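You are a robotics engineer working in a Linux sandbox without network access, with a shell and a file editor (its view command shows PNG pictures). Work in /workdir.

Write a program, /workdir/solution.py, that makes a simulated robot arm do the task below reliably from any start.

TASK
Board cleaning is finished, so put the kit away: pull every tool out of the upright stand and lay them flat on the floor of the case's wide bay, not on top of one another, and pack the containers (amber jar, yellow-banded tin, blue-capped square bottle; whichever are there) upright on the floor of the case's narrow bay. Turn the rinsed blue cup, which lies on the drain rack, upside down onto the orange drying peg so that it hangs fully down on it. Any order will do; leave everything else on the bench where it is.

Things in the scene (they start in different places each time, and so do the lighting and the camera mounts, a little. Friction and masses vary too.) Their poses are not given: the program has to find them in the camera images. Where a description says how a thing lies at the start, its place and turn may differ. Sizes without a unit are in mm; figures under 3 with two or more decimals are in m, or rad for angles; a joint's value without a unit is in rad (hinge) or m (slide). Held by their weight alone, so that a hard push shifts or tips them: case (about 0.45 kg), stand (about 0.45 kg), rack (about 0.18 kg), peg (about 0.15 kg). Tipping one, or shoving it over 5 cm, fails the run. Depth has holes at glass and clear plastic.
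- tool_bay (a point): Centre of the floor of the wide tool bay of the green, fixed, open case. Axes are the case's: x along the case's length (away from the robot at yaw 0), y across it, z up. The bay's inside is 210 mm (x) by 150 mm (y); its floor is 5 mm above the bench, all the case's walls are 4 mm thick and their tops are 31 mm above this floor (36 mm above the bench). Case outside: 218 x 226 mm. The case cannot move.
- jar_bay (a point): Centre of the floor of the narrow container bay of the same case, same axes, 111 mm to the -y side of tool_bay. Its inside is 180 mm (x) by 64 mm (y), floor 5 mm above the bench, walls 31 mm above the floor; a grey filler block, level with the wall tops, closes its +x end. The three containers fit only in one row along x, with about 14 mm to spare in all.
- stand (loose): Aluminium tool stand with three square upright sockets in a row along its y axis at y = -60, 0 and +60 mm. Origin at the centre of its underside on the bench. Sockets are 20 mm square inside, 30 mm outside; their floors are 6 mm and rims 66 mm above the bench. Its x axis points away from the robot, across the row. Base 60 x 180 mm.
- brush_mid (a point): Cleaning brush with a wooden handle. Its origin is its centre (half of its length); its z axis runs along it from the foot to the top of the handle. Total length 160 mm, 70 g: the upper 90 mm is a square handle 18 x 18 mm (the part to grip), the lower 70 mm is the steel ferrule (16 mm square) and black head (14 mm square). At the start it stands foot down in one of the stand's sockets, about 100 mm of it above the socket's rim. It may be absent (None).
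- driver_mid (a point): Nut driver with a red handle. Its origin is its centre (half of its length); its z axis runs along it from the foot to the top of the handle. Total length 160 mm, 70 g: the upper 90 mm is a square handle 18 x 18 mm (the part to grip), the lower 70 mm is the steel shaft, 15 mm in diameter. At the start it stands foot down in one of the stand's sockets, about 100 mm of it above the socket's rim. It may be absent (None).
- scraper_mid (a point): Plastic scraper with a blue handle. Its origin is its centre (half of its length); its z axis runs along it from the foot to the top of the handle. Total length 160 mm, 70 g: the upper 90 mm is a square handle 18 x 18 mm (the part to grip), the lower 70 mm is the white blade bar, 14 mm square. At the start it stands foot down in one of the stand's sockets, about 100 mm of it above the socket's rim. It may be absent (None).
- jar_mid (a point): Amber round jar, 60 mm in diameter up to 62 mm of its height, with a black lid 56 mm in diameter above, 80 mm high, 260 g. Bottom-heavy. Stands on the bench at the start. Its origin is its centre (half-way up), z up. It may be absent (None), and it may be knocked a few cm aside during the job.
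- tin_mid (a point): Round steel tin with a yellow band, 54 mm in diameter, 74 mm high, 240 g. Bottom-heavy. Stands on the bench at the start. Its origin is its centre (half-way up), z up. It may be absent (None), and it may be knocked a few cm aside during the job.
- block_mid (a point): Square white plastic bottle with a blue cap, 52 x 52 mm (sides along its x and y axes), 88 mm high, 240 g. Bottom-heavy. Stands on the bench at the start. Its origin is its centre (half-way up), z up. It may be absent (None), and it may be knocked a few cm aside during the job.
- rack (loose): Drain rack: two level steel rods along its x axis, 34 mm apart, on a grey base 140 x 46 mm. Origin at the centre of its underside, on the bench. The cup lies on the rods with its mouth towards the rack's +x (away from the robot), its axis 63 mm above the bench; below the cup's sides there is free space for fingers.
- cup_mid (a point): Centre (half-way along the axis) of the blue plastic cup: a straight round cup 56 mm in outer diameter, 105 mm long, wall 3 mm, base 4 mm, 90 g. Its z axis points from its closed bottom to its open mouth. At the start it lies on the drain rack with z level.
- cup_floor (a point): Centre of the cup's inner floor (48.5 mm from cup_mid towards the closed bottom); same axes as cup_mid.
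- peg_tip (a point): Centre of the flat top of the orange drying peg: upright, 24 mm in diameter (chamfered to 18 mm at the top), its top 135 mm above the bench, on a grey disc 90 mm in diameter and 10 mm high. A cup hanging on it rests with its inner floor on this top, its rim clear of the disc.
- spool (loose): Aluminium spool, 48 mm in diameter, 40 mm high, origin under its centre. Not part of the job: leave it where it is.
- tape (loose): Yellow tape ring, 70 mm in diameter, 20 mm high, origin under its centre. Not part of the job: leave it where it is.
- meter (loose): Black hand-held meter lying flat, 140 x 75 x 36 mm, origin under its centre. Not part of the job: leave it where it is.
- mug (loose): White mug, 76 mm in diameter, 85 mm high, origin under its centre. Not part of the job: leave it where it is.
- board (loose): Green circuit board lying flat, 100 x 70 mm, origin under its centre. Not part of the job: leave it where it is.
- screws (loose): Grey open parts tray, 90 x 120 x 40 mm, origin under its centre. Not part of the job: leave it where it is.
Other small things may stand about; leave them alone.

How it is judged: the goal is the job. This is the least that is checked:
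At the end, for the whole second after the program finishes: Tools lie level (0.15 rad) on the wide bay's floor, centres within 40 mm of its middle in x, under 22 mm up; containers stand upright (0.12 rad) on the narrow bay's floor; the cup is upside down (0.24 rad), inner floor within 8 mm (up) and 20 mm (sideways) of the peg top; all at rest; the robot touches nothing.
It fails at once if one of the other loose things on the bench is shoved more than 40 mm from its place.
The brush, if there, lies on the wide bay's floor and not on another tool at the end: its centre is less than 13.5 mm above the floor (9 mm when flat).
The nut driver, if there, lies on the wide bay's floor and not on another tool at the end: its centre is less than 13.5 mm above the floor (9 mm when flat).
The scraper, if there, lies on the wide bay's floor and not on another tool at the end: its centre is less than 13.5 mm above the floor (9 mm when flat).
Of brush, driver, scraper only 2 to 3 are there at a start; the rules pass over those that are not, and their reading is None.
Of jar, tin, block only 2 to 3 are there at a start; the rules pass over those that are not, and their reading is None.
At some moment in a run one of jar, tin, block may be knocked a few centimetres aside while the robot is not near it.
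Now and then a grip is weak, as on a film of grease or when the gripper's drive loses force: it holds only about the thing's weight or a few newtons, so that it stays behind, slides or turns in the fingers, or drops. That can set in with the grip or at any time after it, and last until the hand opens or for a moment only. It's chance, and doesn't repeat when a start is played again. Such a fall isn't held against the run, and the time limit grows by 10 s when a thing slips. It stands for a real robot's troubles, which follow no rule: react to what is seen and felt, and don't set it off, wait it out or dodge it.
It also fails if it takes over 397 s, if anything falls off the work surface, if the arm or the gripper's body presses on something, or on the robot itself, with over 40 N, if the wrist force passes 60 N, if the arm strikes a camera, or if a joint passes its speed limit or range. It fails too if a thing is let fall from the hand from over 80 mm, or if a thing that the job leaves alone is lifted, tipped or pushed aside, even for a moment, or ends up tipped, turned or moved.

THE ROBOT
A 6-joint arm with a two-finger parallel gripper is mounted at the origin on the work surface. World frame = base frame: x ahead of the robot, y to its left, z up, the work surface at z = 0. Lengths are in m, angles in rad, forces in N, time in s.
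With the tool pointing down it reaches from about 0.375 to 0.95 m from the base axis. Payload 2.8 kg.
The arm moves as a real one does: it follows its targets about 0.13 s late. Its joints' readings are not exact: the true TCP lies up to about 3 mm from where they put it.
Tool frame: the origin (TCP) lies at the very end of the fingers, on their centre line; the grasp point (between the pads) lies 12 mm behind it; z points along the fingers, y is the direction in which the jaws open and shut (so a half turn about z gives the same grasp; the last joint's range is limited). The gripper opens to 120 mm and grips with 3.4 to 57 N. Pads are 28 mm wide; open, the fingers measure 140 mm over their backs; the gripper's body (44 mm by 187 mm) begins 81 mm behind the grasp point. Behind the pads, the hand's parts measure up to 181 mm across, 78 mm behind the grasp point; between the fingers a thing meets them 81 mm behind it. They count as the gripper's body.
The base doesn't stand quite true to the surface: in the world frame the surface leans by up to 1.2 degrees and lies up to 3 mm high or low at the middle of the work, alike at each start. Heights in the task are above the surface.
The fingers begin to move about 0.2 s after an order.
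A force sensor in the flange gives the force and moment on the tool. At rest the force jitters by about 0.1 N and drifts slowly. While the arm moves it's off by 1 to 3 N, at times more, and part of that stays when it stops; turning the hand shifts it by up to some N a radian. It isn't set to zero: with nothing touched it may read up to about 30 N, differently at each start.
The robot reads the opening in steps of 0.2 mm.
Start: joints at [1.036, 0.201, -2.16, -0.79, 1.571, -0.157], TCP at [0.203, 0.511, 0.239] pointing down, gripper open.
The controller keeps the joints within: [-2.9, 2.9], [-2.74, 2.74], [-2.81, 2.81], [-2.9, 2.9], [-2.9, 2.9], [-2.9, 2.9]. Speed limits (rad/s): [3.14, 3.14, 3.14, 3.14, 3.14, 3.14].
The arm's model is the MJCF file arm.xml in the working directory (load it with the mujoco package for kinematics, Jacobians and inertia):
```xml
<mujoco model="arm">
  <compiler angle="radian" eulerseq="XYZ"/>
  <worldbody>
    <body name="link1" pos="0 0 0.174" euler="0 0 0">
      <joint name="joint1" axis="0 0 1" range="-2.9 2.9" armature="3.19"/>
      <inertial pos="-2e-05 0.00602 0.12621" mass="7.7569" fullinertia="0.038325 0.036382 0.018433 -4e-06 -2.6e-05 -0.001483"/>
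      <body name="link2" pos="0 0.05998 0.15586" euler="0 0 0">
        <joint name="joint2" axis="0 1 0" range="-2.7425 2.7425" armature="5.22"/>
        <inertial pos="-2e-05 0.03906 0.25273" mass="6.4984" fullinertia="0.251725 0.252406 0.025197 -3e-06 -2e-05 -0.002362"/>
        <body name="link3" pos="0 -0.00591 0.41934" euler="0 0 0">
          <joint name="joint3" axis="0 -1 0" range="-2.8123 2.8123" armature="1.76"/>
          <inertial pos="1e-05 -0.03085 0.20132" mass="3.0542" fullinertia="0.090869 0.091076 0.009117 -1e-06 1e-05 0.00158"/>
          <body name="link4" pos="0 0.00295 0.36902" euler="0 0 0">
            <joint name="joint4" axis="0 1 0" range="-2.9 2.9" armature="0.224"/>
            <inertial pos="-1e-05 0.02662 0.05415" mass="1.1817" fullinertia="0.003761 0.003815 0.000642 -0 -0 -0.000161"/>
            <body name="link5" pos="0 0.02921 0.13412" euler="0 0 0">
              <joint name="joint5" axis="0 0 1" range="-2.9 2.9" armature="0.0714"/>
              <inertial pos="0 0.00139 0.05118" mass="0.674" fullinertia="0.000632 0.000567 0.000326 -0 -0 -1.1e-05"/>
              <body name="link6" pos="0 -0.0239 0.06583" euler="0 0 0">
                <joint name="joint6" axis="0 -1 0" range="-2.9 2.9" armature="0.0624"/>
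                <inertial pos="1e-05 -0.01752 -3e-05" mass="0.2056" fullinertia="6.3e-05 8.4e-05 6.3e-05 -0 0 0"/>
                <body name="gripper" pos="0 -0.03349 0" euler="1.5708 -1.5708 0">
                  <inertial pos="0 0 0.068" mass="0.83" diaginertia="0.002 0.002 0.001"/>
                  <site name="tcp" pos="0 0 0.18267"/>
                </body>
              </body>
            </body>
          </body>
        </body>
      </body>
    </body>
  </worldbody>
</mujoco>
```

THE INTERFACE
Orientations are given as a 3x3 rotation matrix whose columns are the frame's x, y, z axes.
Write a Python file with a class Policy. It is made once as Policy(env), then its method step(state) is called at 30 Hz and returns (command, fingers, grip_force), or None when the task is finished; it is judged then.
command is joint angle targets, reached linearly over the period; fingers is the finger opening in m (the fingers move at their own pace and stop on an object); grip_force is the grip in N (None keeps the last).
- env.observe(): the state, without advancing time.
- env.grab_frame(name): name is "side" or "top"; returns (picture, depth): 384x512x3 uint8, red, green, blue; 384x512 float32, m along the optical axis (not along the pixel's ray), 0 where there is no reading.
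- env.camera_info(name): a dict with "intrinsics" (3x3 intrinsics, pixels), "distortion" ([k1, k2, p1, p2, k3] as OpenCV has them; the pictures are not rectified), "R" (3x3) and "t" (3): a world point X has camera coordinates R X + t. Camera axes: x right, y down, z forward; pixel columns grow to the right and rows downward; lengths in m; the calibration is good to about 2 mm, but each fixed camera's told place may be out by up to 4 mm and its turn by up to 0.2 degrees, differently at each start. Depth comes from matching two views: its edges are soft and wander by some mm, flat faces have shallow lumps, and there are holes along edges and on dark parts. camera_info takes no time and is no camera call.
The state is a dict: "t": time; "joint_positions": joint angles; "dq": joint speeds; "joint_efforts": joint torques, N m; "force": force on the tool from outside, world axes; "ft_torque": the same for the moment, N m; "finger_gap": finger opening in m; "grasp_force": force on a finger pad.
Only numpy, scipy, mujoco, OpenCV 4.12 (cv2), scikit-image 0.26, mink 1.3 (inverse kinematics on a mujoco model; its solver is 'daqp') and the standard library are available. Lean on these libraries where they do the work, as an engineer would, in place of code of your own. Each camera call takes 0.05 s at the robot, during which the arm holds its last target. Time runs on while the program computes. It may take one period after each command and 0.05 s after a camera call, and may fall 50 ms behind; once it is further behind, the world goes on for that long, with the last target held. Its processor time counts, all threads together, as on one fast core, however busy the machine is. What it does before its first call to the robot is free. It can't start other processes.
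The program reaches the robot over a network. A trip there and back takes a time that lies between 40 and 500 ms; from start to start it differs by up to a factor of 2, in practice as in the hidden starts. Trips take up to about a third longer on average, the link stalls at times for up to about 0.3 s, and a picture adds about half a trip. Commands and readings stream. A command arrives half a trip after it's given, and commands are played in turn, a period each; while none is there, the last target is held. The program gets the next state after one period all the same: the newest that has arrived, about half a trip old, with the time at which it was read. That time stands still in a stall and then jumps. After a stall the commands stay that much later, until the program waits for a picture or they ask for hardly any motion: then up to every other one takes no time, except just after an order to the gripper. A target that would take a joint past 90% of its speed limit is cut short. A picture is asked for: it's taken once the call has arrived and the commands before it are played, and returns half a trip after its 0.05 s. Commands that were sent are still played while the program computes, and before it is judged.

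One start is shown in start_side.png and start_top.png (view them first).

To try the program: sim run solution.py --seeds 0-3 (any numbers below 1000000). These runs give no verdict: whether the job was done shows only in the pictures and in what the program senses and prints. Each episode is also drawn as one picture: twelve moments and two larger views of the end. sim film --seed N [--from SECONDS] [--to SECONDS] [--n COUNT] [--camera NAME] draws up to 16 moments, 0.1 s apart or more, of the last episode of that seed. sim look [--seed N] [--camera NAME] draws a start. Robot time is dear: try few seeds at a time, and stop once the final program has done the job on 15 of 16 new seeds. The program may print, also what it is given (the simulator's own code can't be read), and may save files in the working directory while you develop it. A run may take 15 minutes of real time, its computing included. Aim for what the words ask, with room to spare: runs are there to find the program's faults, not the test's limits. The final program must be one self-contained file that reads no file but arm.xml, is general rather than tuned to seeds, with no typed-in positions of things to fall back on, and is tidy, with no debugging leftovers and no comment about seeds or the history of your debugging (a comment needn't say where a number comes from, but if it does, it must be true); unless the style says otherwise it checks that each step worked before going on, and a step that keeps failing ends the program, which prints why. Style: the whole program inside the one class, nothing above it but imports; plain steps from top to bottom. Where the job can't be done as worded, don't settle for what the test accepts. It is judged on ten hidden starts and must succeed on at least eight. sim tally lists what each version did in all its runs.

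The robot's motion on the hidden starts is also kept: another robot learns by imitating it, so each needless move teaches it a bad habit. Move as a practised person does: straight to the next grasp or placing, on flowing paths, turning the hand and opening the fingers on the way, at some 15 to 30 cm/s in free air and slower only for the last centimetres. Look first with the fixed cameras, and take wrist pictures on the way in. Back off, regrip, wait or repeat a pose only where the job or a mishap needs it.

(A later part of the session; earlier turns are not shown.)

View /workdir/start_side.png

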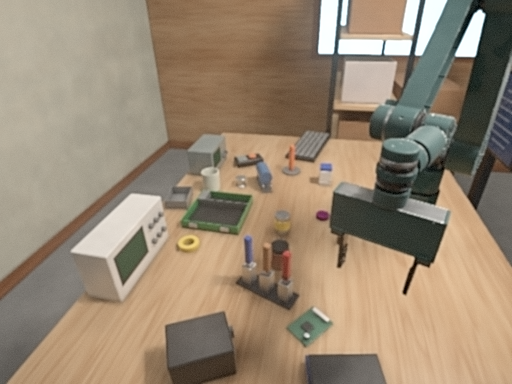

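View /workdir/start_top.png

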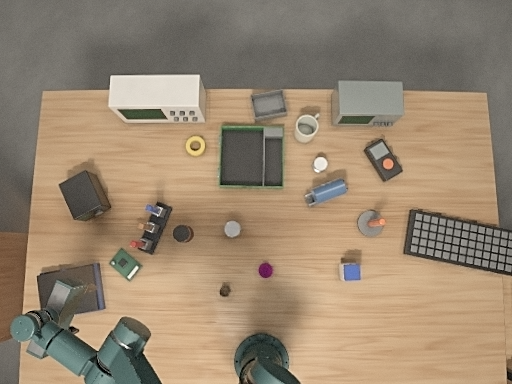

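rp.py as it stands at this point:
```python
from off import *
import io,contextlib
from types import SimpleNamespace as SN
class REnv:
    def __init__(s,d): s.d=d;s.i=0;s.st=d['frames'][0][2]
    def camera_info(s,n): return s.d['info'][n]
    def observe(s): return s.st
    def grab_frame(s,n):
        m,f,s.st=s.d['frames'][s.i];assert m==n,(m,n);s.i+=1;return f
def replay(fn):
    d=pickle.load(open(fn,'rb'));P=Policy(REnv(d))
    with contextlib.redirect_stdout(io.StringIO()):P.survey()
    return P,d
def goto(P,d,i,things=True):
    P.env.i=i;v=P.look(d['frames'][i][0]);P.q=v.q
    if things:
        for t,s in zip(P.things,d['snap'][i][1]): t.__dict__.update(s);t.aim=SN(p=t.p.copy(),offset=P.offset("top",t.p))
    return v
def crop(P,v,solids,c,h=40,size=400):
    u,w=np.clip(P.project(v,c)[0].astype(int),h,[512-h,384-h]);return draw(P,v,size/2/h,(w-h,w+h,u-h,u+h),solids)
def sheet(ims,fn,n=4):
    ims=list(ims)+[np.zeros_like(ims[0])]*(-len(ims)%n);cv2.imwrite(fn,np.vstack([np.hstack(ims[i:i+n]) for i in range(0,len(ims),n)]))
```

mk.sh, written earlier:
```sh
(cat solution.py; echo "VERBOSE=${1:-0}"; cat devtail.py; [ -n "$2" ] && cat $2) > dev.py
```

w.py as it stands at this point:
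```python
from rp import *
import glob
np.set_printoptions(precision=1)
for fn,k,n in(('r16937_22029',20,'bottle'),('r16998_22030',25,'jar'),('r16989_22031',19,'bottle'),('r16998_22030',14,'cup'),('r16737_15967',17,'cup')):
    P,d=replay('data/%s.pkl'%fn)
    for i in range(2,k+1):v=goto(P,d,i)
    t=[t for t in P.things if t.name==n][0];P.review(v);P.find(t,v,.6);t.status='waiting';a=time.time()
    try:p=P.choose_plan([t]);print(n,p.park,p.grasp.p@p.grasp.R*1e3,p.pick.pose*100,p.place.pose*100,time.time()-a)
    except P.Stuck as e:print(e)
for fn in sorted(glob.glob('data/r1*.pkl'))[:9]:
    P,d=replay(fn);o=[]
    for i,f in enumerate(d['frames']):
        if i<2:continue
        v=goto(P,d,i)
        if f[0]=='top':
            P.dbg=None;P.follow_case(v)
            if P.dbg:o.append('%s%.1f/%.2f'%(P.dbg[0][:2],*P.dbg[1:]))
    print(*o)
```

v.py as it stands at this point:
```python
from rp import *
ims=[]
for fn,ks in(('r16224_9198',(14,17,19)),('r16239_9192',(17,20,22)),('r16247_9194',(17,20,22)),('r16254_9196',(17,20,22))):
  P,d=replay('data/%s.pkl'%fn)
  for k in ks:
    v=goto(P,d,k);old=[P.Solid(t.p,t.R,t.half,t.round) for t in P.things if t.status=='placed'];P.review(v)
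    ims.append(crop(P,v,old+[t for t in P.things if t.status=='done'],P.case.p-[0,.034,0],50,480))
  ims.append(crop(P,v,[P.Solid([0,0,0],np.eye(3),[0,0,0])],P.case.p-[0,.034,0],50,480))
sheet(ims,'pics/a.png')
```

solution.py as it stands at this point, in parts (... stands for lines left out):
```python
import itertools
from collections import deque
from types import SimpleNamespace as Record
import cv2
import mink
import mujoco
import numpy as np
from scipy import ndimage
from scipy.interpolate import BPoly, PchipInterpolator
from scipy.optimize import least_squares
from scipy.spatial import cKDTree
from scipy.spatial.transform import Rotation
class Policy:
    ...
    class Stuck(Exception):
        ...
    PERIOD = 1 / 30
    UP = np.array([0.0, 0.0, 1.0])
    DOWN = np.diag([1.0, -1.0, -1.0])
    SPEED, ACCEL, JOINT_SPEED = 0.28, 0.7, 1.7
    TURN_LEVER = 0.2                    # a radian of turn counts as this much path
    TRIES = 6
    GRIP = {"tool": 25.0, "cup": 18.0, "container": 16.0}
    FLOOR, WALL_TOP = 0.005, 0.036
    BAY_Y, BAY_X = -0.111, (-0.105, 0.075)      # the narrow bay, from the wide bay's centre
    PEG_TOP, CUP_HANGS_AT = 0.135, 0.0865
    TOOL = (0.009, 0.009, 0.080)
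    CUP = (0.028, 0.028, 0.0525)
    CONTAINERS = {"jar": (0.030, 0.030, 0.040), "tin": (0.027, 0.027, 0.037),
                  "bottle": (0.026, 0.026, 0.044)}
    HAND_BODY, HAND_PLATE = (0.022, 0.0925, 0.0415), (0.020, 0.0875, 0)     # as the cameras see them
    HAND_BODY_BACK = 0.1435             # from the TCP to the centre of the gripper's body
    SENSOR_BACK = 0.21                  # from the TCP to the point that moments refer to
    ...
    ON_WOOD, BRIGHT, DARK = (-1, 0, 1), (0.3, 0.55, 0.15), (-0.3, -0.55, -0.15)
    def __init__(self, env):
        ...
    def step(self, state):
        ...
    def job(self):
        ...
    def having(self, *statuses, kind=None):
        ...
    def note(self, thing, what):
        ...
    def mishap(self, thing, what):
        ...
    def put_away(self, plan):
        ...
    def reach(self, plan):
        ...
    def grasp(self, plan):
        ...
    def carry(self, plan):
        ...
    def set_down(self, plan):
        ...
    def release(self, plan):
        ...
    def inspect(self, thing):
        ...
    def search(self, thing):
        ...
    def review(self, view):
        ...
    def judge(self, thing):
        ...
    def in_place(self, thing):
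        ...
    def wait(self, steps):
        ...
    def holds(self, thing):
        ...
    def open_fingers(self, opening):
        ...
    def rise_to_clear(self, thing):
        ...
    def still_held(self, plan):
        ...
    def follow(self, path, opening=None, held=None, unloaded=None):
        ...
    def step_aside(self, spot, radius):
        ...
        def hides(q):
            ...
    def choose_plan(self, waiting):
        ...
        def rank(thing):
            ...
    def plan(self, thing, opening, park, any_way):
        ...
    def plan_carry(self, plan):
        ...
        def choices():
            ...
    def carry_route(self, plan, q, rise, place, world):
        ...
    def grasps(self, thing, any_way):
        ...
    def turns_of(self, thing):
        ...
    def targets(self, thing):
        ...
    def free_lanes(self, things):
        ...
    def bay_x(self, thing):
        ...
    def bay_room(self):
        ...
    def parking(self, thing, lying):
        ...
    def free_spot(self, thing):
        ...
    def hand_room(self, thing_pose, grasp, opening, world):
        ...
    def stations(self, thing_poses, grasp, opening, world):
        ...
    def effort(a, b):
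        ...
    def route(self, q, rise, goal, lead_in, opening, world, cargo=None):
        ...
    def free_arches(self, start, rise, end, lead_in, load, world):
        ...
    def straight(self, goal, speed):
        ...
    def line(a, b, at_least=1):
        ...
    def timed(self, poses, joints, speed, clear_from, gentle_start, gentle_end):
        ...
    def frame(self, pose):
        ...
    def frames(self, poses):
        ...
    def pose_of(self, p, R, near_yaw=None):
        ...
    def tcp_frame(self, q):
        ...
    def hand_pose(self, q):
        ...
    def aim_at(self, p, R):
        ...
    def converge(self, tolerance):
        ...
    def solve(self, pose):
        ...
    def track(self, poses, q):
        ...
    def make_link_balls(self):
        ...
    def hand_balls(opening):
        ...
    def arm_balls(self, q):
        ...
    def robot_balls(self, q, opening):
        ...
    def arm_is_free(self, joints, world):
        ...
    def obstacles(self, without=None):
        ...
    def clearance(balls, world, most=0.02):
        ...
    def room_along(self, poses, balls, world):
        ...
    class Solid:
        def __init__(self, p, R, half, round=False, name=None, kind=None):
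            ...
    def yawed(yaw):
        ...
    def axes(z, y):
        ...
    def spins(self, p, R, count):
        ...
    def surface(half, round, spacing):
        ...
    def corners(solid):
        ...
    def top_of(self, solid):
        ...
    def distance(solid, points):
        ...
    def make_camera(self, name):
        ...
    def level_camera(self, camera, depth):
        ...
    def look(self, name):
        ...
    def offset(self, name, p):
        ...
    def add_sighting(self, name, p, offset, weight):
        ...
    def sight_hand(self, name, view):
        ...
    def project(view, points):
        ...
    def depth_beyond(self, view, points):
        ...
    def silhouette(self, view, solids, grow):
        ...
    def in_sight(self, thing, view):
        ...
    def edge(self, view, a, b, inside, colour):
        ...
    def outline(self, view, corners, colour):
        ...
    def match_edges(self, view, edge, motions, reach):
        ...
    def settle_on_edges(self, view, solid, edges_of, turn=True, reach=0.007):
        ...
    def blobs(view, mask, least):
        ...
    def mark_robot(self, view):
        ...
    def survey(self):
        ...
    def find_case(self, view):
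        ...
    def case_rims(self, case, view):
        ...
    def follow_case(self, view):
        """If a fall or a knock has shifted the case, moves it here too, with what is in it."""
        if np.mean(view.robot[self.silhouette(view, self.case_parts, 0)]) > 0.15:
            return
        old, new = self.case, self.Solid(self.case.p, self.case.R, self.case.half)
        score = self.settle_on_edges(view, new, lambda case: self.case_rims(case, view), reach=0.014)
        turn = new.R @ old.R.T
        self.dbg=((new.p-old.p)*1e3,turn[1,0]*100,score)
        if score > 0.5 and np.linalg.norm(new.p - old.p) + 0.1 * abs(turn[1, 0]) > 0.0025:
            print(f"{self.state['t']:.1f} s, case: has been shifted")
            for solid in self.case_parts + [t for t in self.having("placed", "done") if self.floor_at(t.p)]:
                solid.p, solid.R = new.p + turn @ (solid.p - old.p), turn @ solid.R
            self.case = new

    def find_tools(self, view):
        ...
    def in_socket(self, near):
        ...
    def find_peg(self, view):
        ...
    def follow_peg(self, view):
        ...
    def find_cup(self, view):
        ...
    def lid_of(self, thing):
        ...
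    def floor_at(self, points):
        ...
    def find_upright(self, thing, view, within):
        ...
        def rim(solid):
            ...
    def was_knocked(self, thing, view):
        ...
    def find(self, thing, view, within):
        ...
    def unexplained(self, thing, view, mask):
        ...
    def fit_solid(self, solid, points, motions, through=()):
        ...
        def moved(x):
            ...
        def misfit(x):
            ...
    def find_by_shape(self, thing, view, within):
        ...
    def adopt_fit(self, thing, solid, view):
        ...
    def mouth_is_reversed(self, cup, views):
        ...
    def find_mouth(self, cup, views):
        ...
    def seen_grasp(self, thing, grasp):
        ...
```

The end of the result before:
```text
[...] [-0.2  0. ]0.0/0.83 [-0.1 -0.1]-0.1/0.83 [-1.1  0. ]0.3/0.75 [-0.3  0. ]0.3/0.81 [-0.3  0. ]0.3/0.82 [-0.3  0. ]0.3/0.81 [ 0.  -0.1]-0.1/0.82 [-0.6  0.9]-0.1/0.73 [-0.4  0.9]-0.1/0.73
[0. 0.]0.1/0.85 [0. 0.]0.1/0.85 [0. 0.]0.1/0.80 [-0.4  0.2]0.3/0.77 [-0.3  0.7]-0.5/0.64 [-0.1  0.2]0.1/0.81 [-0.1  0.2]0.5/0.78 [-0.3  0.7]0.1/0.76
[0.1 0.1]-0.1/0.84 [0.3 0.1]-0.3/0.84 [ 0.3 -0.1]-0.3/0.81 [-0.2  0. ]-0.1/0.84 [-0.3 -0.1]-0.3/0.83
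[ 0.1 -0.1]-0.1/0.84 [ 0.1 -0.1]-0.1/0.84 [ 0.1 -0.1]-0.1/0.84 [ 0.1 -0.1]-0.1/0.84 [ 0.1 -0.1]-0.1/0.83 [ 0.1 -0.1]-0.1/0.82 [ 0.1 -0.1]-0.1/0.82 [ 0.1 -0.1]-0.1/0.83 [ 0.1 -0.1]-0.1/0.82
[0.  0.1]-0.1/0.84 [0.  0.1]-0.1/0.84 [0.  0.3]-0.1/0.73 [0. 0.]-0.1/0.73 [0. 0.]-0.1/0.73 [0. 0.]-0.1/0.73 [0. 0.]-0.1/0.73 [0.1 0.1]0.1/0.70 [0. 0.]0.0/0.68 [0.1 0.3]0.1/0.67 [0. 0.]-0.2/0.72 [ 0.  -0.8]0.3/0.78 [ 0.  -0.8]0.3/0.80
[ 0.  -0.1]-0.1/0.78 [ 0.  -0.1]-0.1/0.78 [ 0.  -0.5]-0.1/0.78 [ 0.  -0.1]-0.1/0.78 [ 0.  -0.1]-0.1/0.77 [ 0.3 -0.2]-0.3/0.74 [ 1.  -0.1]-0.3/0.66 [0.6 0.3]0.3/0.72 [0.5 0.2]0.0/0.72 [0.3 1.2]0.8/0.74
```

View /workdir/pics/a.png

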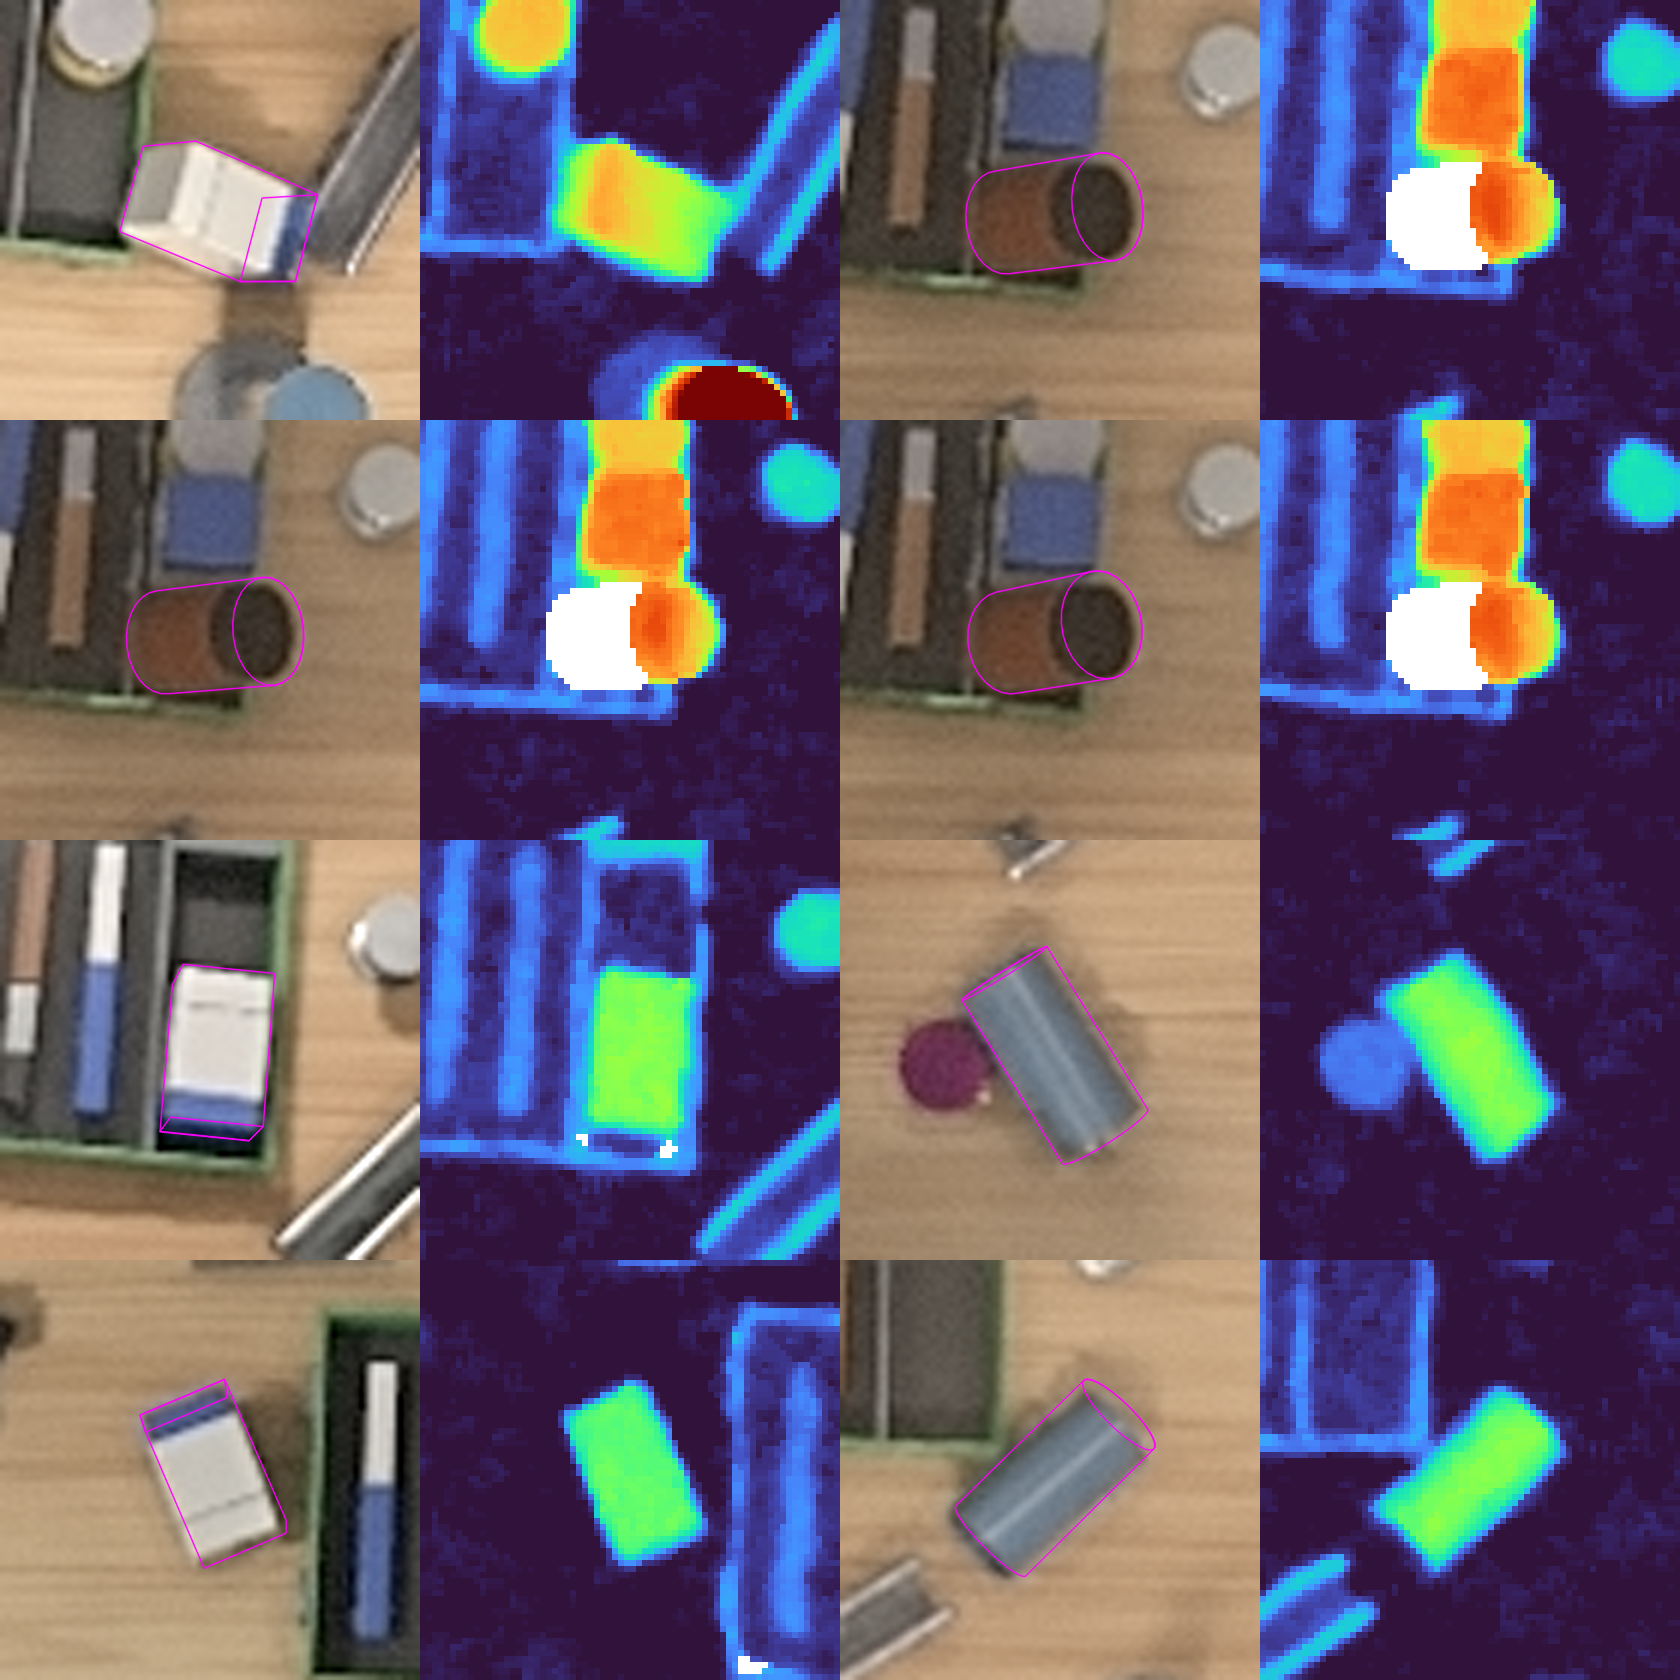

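```bash
cd /workdir; export OMP_NUM_THREADS=1; python - <<'E'
exec(open('ed.py').read())
rep("        self.dbg=((new.p-old.p)*1e3,turn[1,0]*100,score)\n","");rep("abs(turn[1, 0]) > 0.0025","abs(turn[1, 0]) > 0.002");save()
E
cat > f2.py <<'E'

Dev=Policy
class Policy(Dev):
    rng=np.random.default_rng(); stale=False; crowded=False
    def follow(s,path,opening=None,held=None,unloaded=None):
        g=super().follow(path,opening,held,unloaded);at=None
        if held is not None and unloaded is None and held.tries==1 and held.kind!='container' and not hasattr(held,'blip'):
            at=int(s.rng.uniform(.3,.7)*len(path.joints));held.blip=1;n=int(s.rng.integers(1,3))
        i=0
        while True:
            try: next(g)
            except StopIteration as e: return e.value
            i+=1
            if i==at: s.opening=2*held.half[1]+.0005; s.say('INJECT blip',held.name,n)
            if at is not None and i==at+n: s.opening=0
            yield
    def choose_plan(s,w):
        if not s.stale and all(t.kind=='container' for t in w):
            s.stale=True; a=s.rng.uniform(0,6.28)
            p=super().choose_plan(w); p.thing.p=p.thing.p+.035*np.array([np.cos(a),np.sin(a),0]); s.say('INJECT stale',p.thing.name); return super().choose_plan([p.thing])
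        return super().choose_plan(w)
    def targets(s,t):
        r=super().targets(t)
        if t.name=='jar' and t.tries<=1: r=[(p+JOFF*s.case.R[:,1],R) for p,R in r]
        elif t.kind=='container' and t.tries==2 and not s.having('placed','done',kind='container') and not s.crowded:
            r=[(p-.025*s.case.R[:,0],R) for p,R in r]
        return r
    def release(s,p):
        s.crowded|=p.thing.kind=='container'; return (yield from super().release(p))
JOFF=np.random.default_rng().choice([-.005,.005]);print('JOFF',JOFF)
E
sh mk.sh 0 f2.py; time sim run dev.py --seeds 3,6,7,8
```

```text
seed 3: ran (90.37 s, 2.35 s of it while the program computed)
  peaks (forces smoothed over 0.04 s; joint_speed as a share of its limit): {'wrist_N': 4.09, 'joint_speed': 0.55}
  printed:
    JOFF 0.005
    Found: tool 1, tool 2, tool 3, jar, tin, bottle, cup
      8.7 INJECT blip tool 3 1
     18.5 INJECT blip tool 1 1
     27.5 INJECT blip tool 2 2
     38.0 INJECT blip cup 1
     42.7    find 15 bottle waiting True d [-20.9  68.6   0. ] p [371.5 494.6  44. ] axis [  0.   0. 100.]
     42.7    find 15 tool 2 placed True d [-19.   -0.1  -0.5] p [563.5  16.1  14. ] axis [100.    0.4   0. ]
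     42.7 INJECT stale tin
    47.2 s, tin: has been knocked aside
     48.8    find 17 cup placed True d [ 0.7 -3.4 -4.4] p [ 370. -330.   83.] axis [   1.4   -2.2 -100. ]
     48.8    find 17 tin lost True d [34.9 -6.7  0. ] p [412.4 197.5  37. ] axis [  0.   0. 100.]
     48.8 PLAN tin 0.14s tilt 0/0 [ 0.3  0.7 -2.5 -1.6  1.6 -0.1] [-0.2  0.7 -2.  -1.2  1.6 -0.2] 
     57.1 PLAN tin 0.08s tilt 0/0 [-0.2  0.7 -2.1 -1.2  1.6 -0.2] [-0.2  0.7 -2.  -1.2  1.6 -0.2] 
     64.0    find 21 tool 3 placed True d [-8.8  0.6  0. ] p [579.5  99.5  14. ] axis [-99.8  -6.6   0. ]
     68.8    find 23 tin placed True d [ 1.1 -0.9 -0. ] p [628.4 -52.3  42. ] axis [  0.   0. 100.]
     80.0    find 26 jar placed True d [ 3.3  2.6 -0. ] p [571.9 -45.1  45. ] axis [  0.   0. 100.]
     88.8    find 28 bottle placed True d [ 3.6  2.3 -0. ] p [516.  -51.5  49. ] axis [  0.   0. 100.]
    Everything is put away.
     88.8 END [('tool 1', 'done'), ('tool 2', 'done'), ('tool 3', 'done'), ('jar', 'done'), ('tin', 'done'), ('bottle', 'done'), ('cup', 'done')]
    /workdir/data/r17381_29643.pkl
seed 6: ran (94.04 s, 2.68 s of it while the program computed)
  peaks (forces smoothed over 0.04 s; joint_speed as a share of its limit): {'wrist_N': 4.09, 'joint_speed': 0.54}
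  printed:
    JOFF 0.005
    Found: tool 1, tool 2, tool 3, jar, tin, bottle, cup
      8.1 INJECT blip tool 3 2
     18.9 INJECT blip tool 1 2
     23.1    find 8 jar waiting True d [12.7 58.5  0. ] p [419.2 312.6  40. ] axis [  0.   0. 100.]
     28.3 INJECT blip tool 2 1
     37.0    find 12 tool 2 placed True d [10.8 -3.3 -0.5] p [695.7 -97.1  14. ] axis [-100.     1.8    0. ]
     39.5 INJECT blip cup 1
     44.4 INJECT stale bottle
    48.3 s, bottle: has been knocked aside
     49.8    find 17 cup placed True d [-0.2 -0.  -4.1] p [ 406.2 -272.6   83.4] axis [  -2.1    1.2 -100. ]
     49.8    find 17 bottle lost True d [-22.1  28.    0. ] p [ 300.  -324.1   44. ] axis [  0.   0. 100.]
     49.8 PLAN bottle 0.17s tilt 0/0 [-1.   0.6 -2.6 -1.6  1.6 -0.9] [-0.3  0.9 -1.6 -0.9  1.6 -0.3] 
     58.5 PLAN bottle 0.07s tilt 0/0 [-0.3  0.8 -1.7 -1.   1.6 -0.3] [-0.3  0.9 -1.6 -0.9  1.6 -0.3] 
     71.7    find 23 bottle placed True d [-3.7  0.2  0. ] p [ 723.5 -163.4   49. ] axis [  0.   0. 100.]
     84.0    find 26 jar placed True d [-0.3 -3.8  0. ] p [ 665.8 -160.7   45. ] axis [  0.   0. 100.]
     92.5    find 28 tin placed True d [ 0.5 -1.3  0. ] p [ 608.4 -161.5   42. ] axis [  0.   0. 100.]
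    Everything is put away.
     92.5 END [('tool 1', 'done'), ('tool 2', 'done'), ('tool 3', 'done'), ('jar', 'done'), ('tin', 'done'), ('bottle', 'done'), ('cup', 'done')]
    /workdir/data/r17389_29649.pkl
seed 7: ran (93.57 s, 2.68 s of it while the program computed)
  peaks (forces smoothed over 0.04 s; joint_speed as a share of its limit): {'wrist_N': 4.12, 'joint_speed': 0.54}
  printed:
    JOFF 0.005
    Found: tool 1, tool 2, tool 3, jar, tin, bottle, cup
      7.6 INJECT blip tool 3 1
     18.2 INJECT blip tool 1 1
     26.8 INJECT blip tool 2 1
     34.2    find 12 tin waiting True d [-48.2 -28.    0. ] p [298.7 243.4  37. ] axis [  0.   0. 100.]
     35.5 INJECT blip cup 1
     40.8 INJECT stale bottle
    46.1 s, bottle: has been knocked aside
     47.7    find 17 cup placed True d [ 5.5 -2.6 -2.5] p [ 482.1 -393.5   85. ] axis [ -0.1  -8.4 -99.7]
     47.7    find 17 bottle lost True d [-28.9  20.5   0. ] p [473.4 151.1  44. ] axis [  0.   0. 100.]
     47.7 PLAN bottle 0.10s tilt 0/0 [ 0.1  0.6 -2.4 -1.4  1.6  0.4] [-0.3  0.8 -1.8 -1.   1.6 -0.3] 
     55.6 PLAN bottle 0.07s tilt 0/0 [-0.3  0.8 -1.8 -1.   1.6 -0.3] [-0.3  0.8 -1.8 -1.   1.6 -0.3] 
    59.2 s, bottle: has slipped out of the fingers
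     61.3    find 21 bottle lost True d [  2.3   4.6 -38.3] p [ 669.8 -143.3   49. ] axis [  0.   0. 100.]
     61.3 PLAN bottle 0.08s tilt 0/0 [-0.3  0.8 -1.8 -1.   1.6 -0.3] [-0.3  0.8 -1.8 -1.   1.6 -0.3] 
     73.3    find 25 bottle placed True d [1.1 3.8 0. ] p [ 692.6 -145.5   49. ] axis [  0.   0. 100.]
     84.1    find 28 jar placed True d [ 2.5 -1.9 -0. ] p [ 636.6 -142.6   45. ] axis [  0.   0. 100.]
    92.0 s, case: has been shifted
     92.0    find 30 tin placed True d [ 1.8 -2.3 -0. ] p [ 577.1 -142.5   42. ] axis [  0.   0. 100.]
    Everything is put away.
     92.0 END [('tool 1', 'done'), ('tool 2', 'done'), ('tool 3', 'done'), ('jar', 'done'), ('tin', 'done'), ('bottle', 'done'), ('cup', 'done')]
    /workdir/data/r17399_29647.pkl
seed 8: ran (100.67 s, 2.38 s of it while the program computed)
  peaks (forces smoothed over 0.04 s; joint_speed as a share of its limit): {'wrist_N': 25.68, 'joint_speed': 0.54}
  printed:
    JOFF -0.005
    Found: tool 1, tool 2, tool 3, jar, bottle, cup
      8.3 INJECT blip tool 3 2
     10.8    inhand 4 [11.8  0.   7.1] [14.2  0.  99. ]
    10.8 s, tool 3: has shifted in the fingers
     12.9    inhand 5 [-7.9  0.  -1.3] [-18.9   0.   98.2]
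    12.9 s, tool 3: has shifted in the fingers
     19.6    find 8 bottle waiting True d [10.6 72.3  0. ] p [ 453.2 -295.    44. ] axis [  0.   0. 100.]
     21.4 INJECT blip tool 1 2
     30.8 INJECT blip tool 2 1
     38.3    find 14 tool 1 placed True d [-10.1  -2.5  -0.5] p [672.3  47.5  14. ] axis [99.3 11.9 -0. ]
     38.3    find 14 tool 3 placed True d [10.6 -2.8 -0.5] p [695.7   6.6  14. ] axis [-99.5  -9.6   0. ]
     40.1 INJECT blip cup 1
     45.3 INJECT stale bottle
    49.4 s, bottle: has been knocked aside
     51.1    find 19 cup placed True d [ 0.3 -1.  -5.7] p [ 561.1 -392.2   81.8] axis [  -1.6    2.7 -100. ]
     51.1    find 19 bottle lost True d [  9. -33.   0.] p [ 453.8 -294.2   44. ] axis [  0.   0. 100.]
     51.1 PLAN bottle 0.08s tilt 0/0 [-0.7  0.7 -2.3 -1.3  1.6  0.4] [-0.3  0.8 -1.7 -1.   1.6 -0.3] 
     65.6    find 23 bottle placed True d [-0.3  0.4  0. ] p [ 688.7 -101.9   49. ] axis [  0.   0. 100.]
    71.3 s, jar: has landed on the edge of the bay
    73.8 s, jar: has landed on the edge of the bay
    76.2 s, jar: has landed on the edge of the bay
    78.6 s, jar: has landed on the edge of the bay
    81.3 s, jar: has landed on the edge of the bay
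    82.8 s, jar: does not go in, so it is put aside for a new try
     87.0    find 24 bottle done True d [15.3 -2.1  0. ] p [ 704.  -102.9   49. ] axis [  0.   0. 100.]
     89.3    find 25 jar lost True d [-3.  -3.2 -1. ] p [477.3  -3.4  40. ] axis [  0.   0. 100.]
     89.3 PLAN jar 0.12s tilt 0/0 [-0.2  0.6 -2.4 -1.5  1.6 -0.4] [-0.3  0.8 -2.  -1.1  1.6 -0.4] 
     99.1    find 28 jar placed True d [-0.2 -0.3 -0. ] p [ 637.7 -105.9   45. ] axis [  0.   0. 100.]
    Everything is put away.
     99.1 END [('tool 1', 'done'), ('tool 2', 'done'), ('tool 3', 'done'), ('jar', 'done'), ('bottle', 'done'), ('cup', 'done')]
    /workdir/data/r17402_29650.pkl
seed 3 drawn, picture: /workdir/pics/film_30_3.png
seed 6 drawn, picture: /workdir/pics/film_30_6.png
seed 7 drawn, picture: /workdir/pics/film_30_7.png
seed 8 drawn, picture: /workdir/pics/film_30_8.png
4 run

real	4m6.383s
user	0m0.045s
sys	0m0.011s
```

```bash
cd /workdir; export OMP_NUM_THREADS=1; cat > w.py <<'E'
from rp import *
np.set_printoptions(precision=1)
ims=[]
for fn,k,a,b in(('r17381_29643',25,73.5,76),('r17389_29649',25,76.5,79),('r17399_29647',27,78,80.5),('r17402_29650',23,69.8,79)):
  P,d=replay('data/%s.pkl'%fn)
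  for i in range(2,k):v=goto(P,d,i)
  print(fn,P.offset('top',P.case.p)*1e3);f0=None
  for j,(st,q,o,ph) in enumerate(d['log']):
    if a<st['t']<b and j%6==0:
        f=np.r_[st['force'],st['ft_torque']];f0=f if f0 is None else f0;f=f-f0
        print(round(st['t'],2),ph,round(st['finger_gap']*1e3,1),round(st['grasp_force'],1),f[:3],f[3:].round(2)*10,(P.hand_pose(st['joint_positions'])[:3]-P.case.p)@P.case.R*1e3)
  v=goto(P,d,len(d['frames'])-1);ims.append(crop(P,v,P.case_parts[2:5],P.case.p-[0,.1,0],40,640))
  ims.append(crop(P,v,[P.case],P.case.p-[0,.1,0],40,640))
sheet([ims[i] for i in(0,2,4,1,3,5)],'pics/a.png',3)
E
python w.py
```

View /workdir/pics/a.png

```text
r17381_29643 [ 1.8 -2.6  1.8]
74.28 free 72.0 0.0 [0. 0. 0.] [0. 0. 0.] [ -14.8 -104.8   53.4]
74.46 free 72.0 0.0 [-0.6  0.2  0. ] [ 0.1  0.3 -0. ] [ -15.  -105.1   53.3]
74.68 free 72.0 0.0 [-0.7  0.1 -1.6] [0.3 0.2 0.1] [ -16.4 -105.    56.3]
74.87 free 72.0 0.0 [-0.7  0.6 -0.8] [0.3 0.  0.1] [ -14.6 -105.6   75.4]
75.08 free 72.0 0.0 [-0.8 -0.2 -0.8] [-0.2  0.1  0.2] [ -15.5 -105.3  103. ]
75.29 free 83.7 0.0 [ 0.6 -0.7  0.2] [-0.5 -0.4  0.2] [-16.9 -87.9 126.2]
75.47 free 84.0 0.0 [-0.4 -0.4  0.7] [ 0.1 -0.1  0.1] [-33.  -46.9 132.4]
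75.68 free 84.0 0.0 [ 0.3 -0.1  0.2] [ 0.2  0.1 -0.1] [-51.9   4.4 135.7]
75.88 free 84.0 0.0 [-0.5  1.  -1. ] [ 0.5  0.1 -0.1] [-69.5  53.8 137.5]
r17389_29649 [ 0.1 -2.1  1.2]
76.52 down 59.6 16.0 [0. 0. 0.] [0. 0. 0.] [ -16.6 -106.8   84.6]
76.72 down 59.6 16.0 [-1.  -0.4  0.2] [-1.9 -0.  -0.3] [ -16.6 -107.2   78.3]
76.92 down 59.6 16.0 [-0.3 -1.4  0.1] [-3.4  0.2 -0.1] [ -16.6 -107.3   72.5]
77.1 down 59.6 16.0 [-0.2 -1.2  0.5] [-3.4  0.  -0.2] [ -16.7 -107.3   67. ]
77.32 down 59.6 16.0 [-0.3 -1.2  0.1] [-4.2  0.1 -0.2] [ -17.  -107.2   60.2]
77.52 release 59.6 16.0 [-0.7 -2.   0.3] [-6.   0.4 -0.1] [ -17.3 -107.2   55.3]
78.23 free 72.0 0.0 [-0.   0.1  3.1] [-0.2  0.2 -0.1] [ -16.4 -105.    53.2]
78.41 free 72.0 0.0 [0.1 0.3 2.3] [0.  0.1 0. ] [ -16.3 -104.9   53.3]
78.61 free 72.0 0.0 [0.1 0.6 2.8] [ 0.1 -0.1 -0.1] [ -15.9 -105.    53.6]
78.85 free 72.0 0.0 [-0.1 -1.   2.7] [-0.   0.  -0.1] [ -15.5 -105.4   71.7]
r17399_29647 [-0.2 -2.6 -1.4]
78.13 down 59.6 16.0 [0. 0. 0.] [0. 0. 0.] [ -13.6 -106.5   55.3]
78.33 free 59.6 16.0 [-0.2  0.7 -0.2] [ 1.1  0.1 -0. ] [ -13.8 -106.1   52.7]
78.93 free 72.0 0.0 [0.3 3.6 2.1] [ 8.1 -0.5  0. ] [ -12.  -104.8   53.7]
79.14 free 72.0 0.0 [0.2 3.7 1.3] [ 7.8 -0.4  0. ] [ -12.2 -105.2   53.7]
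79.33 free 72.0 0.0 [0.1 3.4 1.8] [ 7.8 -0.4 -0.2] [ -11.7 -105.6   67.6]
79.53 free 72.0 0.0 [0.1 3.8 1.6] [ 8.  -0.4 -0.1] [ -11.9 -105.6   91.5]
79.73 free 82.2 0.0 [1.8 2.8 3. ] [ 7.  -1.1 -0.1] [ -14.1 -104.3  118.5]
79.93 free 85.9 0.0 [1.  3.2 1.2] [ 7.7 -0.6 -0. ] [-41.8 -78.9 127.6]
80.13 free 85.9 0.0 [0.6 3.1 2.2] [ 8.1 -0.5 -0. ] [-77.4 -42.6 133.3]
80.34 free 85.9 0.0 [1.  4.  1.8] [ 8.1 -0.5 -0. ] [-115.7   -3.8  135.9]
r17402_29650 [ 2.9 -2.7  0.9]
69.97 down 59.6 16.0 [0. 0. 0.] [0. 0. 0.] [ -66.  -117.5   93.4]
70.17 down 59.6 16.0 [-0.1 -0.1 -0. ] [ 0.  -0.1 -0.1] [ -65.  -116.6   90.2]
70.34 down 59.6 16.0 [-0.1 -0.4  0.1] [-0.  -0.  -0.1] [ -64.5 -116.2   90.1]
70.57 down 59.6 16.0 [-0.2 -0.3 -0. ] [ 0.   0.  -0.2] [ -64.4 -116.1   86.7]
70.77 down 59.6 16.0 [-1.5  1.3  6.3] [ 1.5  1.6 -0.2] [ -63.9 -116.1   82.1]
70.96 down 59.6 16.0 [-3.6  2.1 20. ] [ 1.7  6.2 -0.6] [ -59.9 -117.7   81.6]
71.16 down 59.8 16.4 [-2.4  5.  24.7] [ 8.5  3.5 -0.2] [ -57.2 -117.    78.5]
71.37 down 59.8 16.5 [-3.   5.4 25.8] [ 8.5  5.7 -0.5] [ -56.9 -116.9   78.2]
71.55 down 59.8 16.5 [-3.1  5.3 25.2] [ 8.5  5.9 -0.4] [ -56.9 -116.9   78.2]
71.75 down 59.8 16.2 [-2.4  1.5 11.9] [ 1.6  4.5 -0.2] [ -55.9 -117.7   78.4]
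71.96 down 59.8 15.9 [-0.3 -0.1  0.1] [ 0.1  0.3 -0. ] [ -57.2 -117.4   78.8]
72.17 down 59.8 15.9 [-0.9  0.2 -0.5] [ 0.4  1.4 -0.2] [ -57.6 -117.1   79.1]
72.36 down 59.8 15.9 [-0.8 -0.5 -0.2] [0.3 0.4 0.1] [ -56.4 -117.4   79.6]
72.54 down 59.8 15.9 [-0.6 -0.3  0.4] [ 0.   1.2 -0.2] [ -56.  -117.7   78.9]
72.77 down 59.8 15.9 [-1.1  0.1  1. ] [ 0.2  2.1 -0.2] [ -55.9 -117.8   78.7]
72.94 down 59.8 15.9 [-1.1 -0.1  1.7] [ 0.1  2.1 -0.2] [ -55.8 -117.8   78.7]
73.15 down 59.8 16.0 [-1.5 -0.1  3.3] [-0.6  2.6 -0.2] [ -55.5 -117.6   78.6]
73.37 down 59.8 16.2 [-3.8  1.4 13.6] [ 1.2  5.9 -0.4] [ -53.9 -117.8   78.4]
73.57 down 59.8 16.5 [-5.1  3.5 25.6] [ 3.4  8.4 -0.4] [ -51.5 -118.4   78. ]
73.77 down 60.0 16.7 [-4.1  5.  27. ] [ 5.8  6.7 -0.2] [ -51.  -117.5   76.9]
73.95 down 60.0 16.7 [-4.1  4.6 27.4] [ 5.7  6.9 -0.2] [ -51.  -117.5   76.9]
74.16 down 60.0 16.3 [-3.5  1.8 13.5] [ 1.6  5.9 -0.3] [ -49.8 -118.    77.1]
74.34 down 60.0 15.9 [-0.2 -0.7  2.1] [-1.  -0.3  0.1] [ -50.3 -118.    77.4]
74.56 down 60.0 15.8 [-0.5 -0.9 -0.1] [-0.2  0.9 -0.1] [ -51.  -117.7   77.6]
74.76 down 60.0 15.8 [-0.5 -0.3 -0.4] [ 0.   0.5 -0.2] [ -50.3 -117.9   78.2]
74.97 down 60.0 15.9 [-0.6 -0.5  0.2] [ 0.   0.8 -0.2] [ -49.9 -118.1   77.6]
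75.16 down 60.0 15.9 [-1.3 -0.4  1.1] [ 0.6  2.1 -0. ] [ -49.7 -118.1   77.5]
75.35 down 60.0 15.9 [-1.3 -0.2  1.8] [ 0.6  2.4 -0. ] [ -49.6 -118.1   77.4]
75.54 down 60.0 15.9 [-1.6  0.3  3.1] [1.1 2.7 0.2] [ -49.4 -118.1   77.4]
75.76 down 60.0 16.2 [-3.1  1.5 11.6] [ 1.9  5.3 -0.3] [ -48.4 -118.4   77.2]
75.97 down 60.0 16.6 [-5.2  3.8 23.2] [ 3.4  8.4 -0.6] [ -46.9 -118.7   77. ]
76.16 down 60.0 16.7 [-5.6  3.4 25.7] [ 2.5  9.3 -0.8] [ -46.3 -118.7   76.9]
76.35 down 60.0 16.7 [-5.6  3.1 25.4] [ 1.9  9.2 -0.7] [ -46.3 -118.7   76.9]
76.53 down 60.0 16.4 [-3.7  1.8 16.3] [ 0.6  6.2 -0.6] [ -45.5 -118.9   77.1]
76.77 down 60.0 15.9 [-0.5 -0.3  2.4] [-1.1  0.3 -0. ] [ -45.6 -118.9   77.4]
76.96 down 60.0 15.8 [-0.6 -0.4 -0.1] [ 0.5  0.9 -0.2] [ -46.5 -118.3   78.5]
77.17 down 60.0 15.8 [-0.1 -0.5  0.7] [0.1 1.  0.1] [ -45.4 -118.8   79.3]
77.34 down 60.0 15.8 [-0.3 -0.5  0. ] [ 0.   0.5 -0.1] [ -45.6 -118.7   77.8]
77.57 down 60.0 15.9 [-0.9 -0.3  1. ] [ 0.3  1.5 -0. ] [ -45.  -118.9   77.6]
77.76 down 60.0 15.9 [-1.   0.   1.4] [0.7 1.8 0. ] [ -44.9 -118.9   77.5]
77.96 down 60.0 15.9 [-1.2 -0.2  2.1] [ 0.7  1.9 -0.1] [ -44.8 -118.9   77.5]
78.17 down 60.0 16.0 [-1.3  1.2  6.3] [ 2.2  2.5 -0.3] [ -44.5 -118.9   77.3]
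78.37 down 60.0 16.2 [-2.9  2.1 13.2] [ 3.1  5.5 -0.3] [ -43.9 -119.1   77.2]
78.57 down 60.0 16.5 [-5.1  2.5 20. ] [ 2.2  8.  -0.4] [ -43.2 -119.1   77. ]
78.74 down 60.0 16.5 [-5.2  2.5 20.1] [ 2.2  8.1 -0.6] [ -43.1 -119.1   77. ]
78.97 down 60.0 16.4 [-4.7  1.7 17.4] [ 1.2  6.9 -0.4] [ -43.  -119.1   77. ]
```

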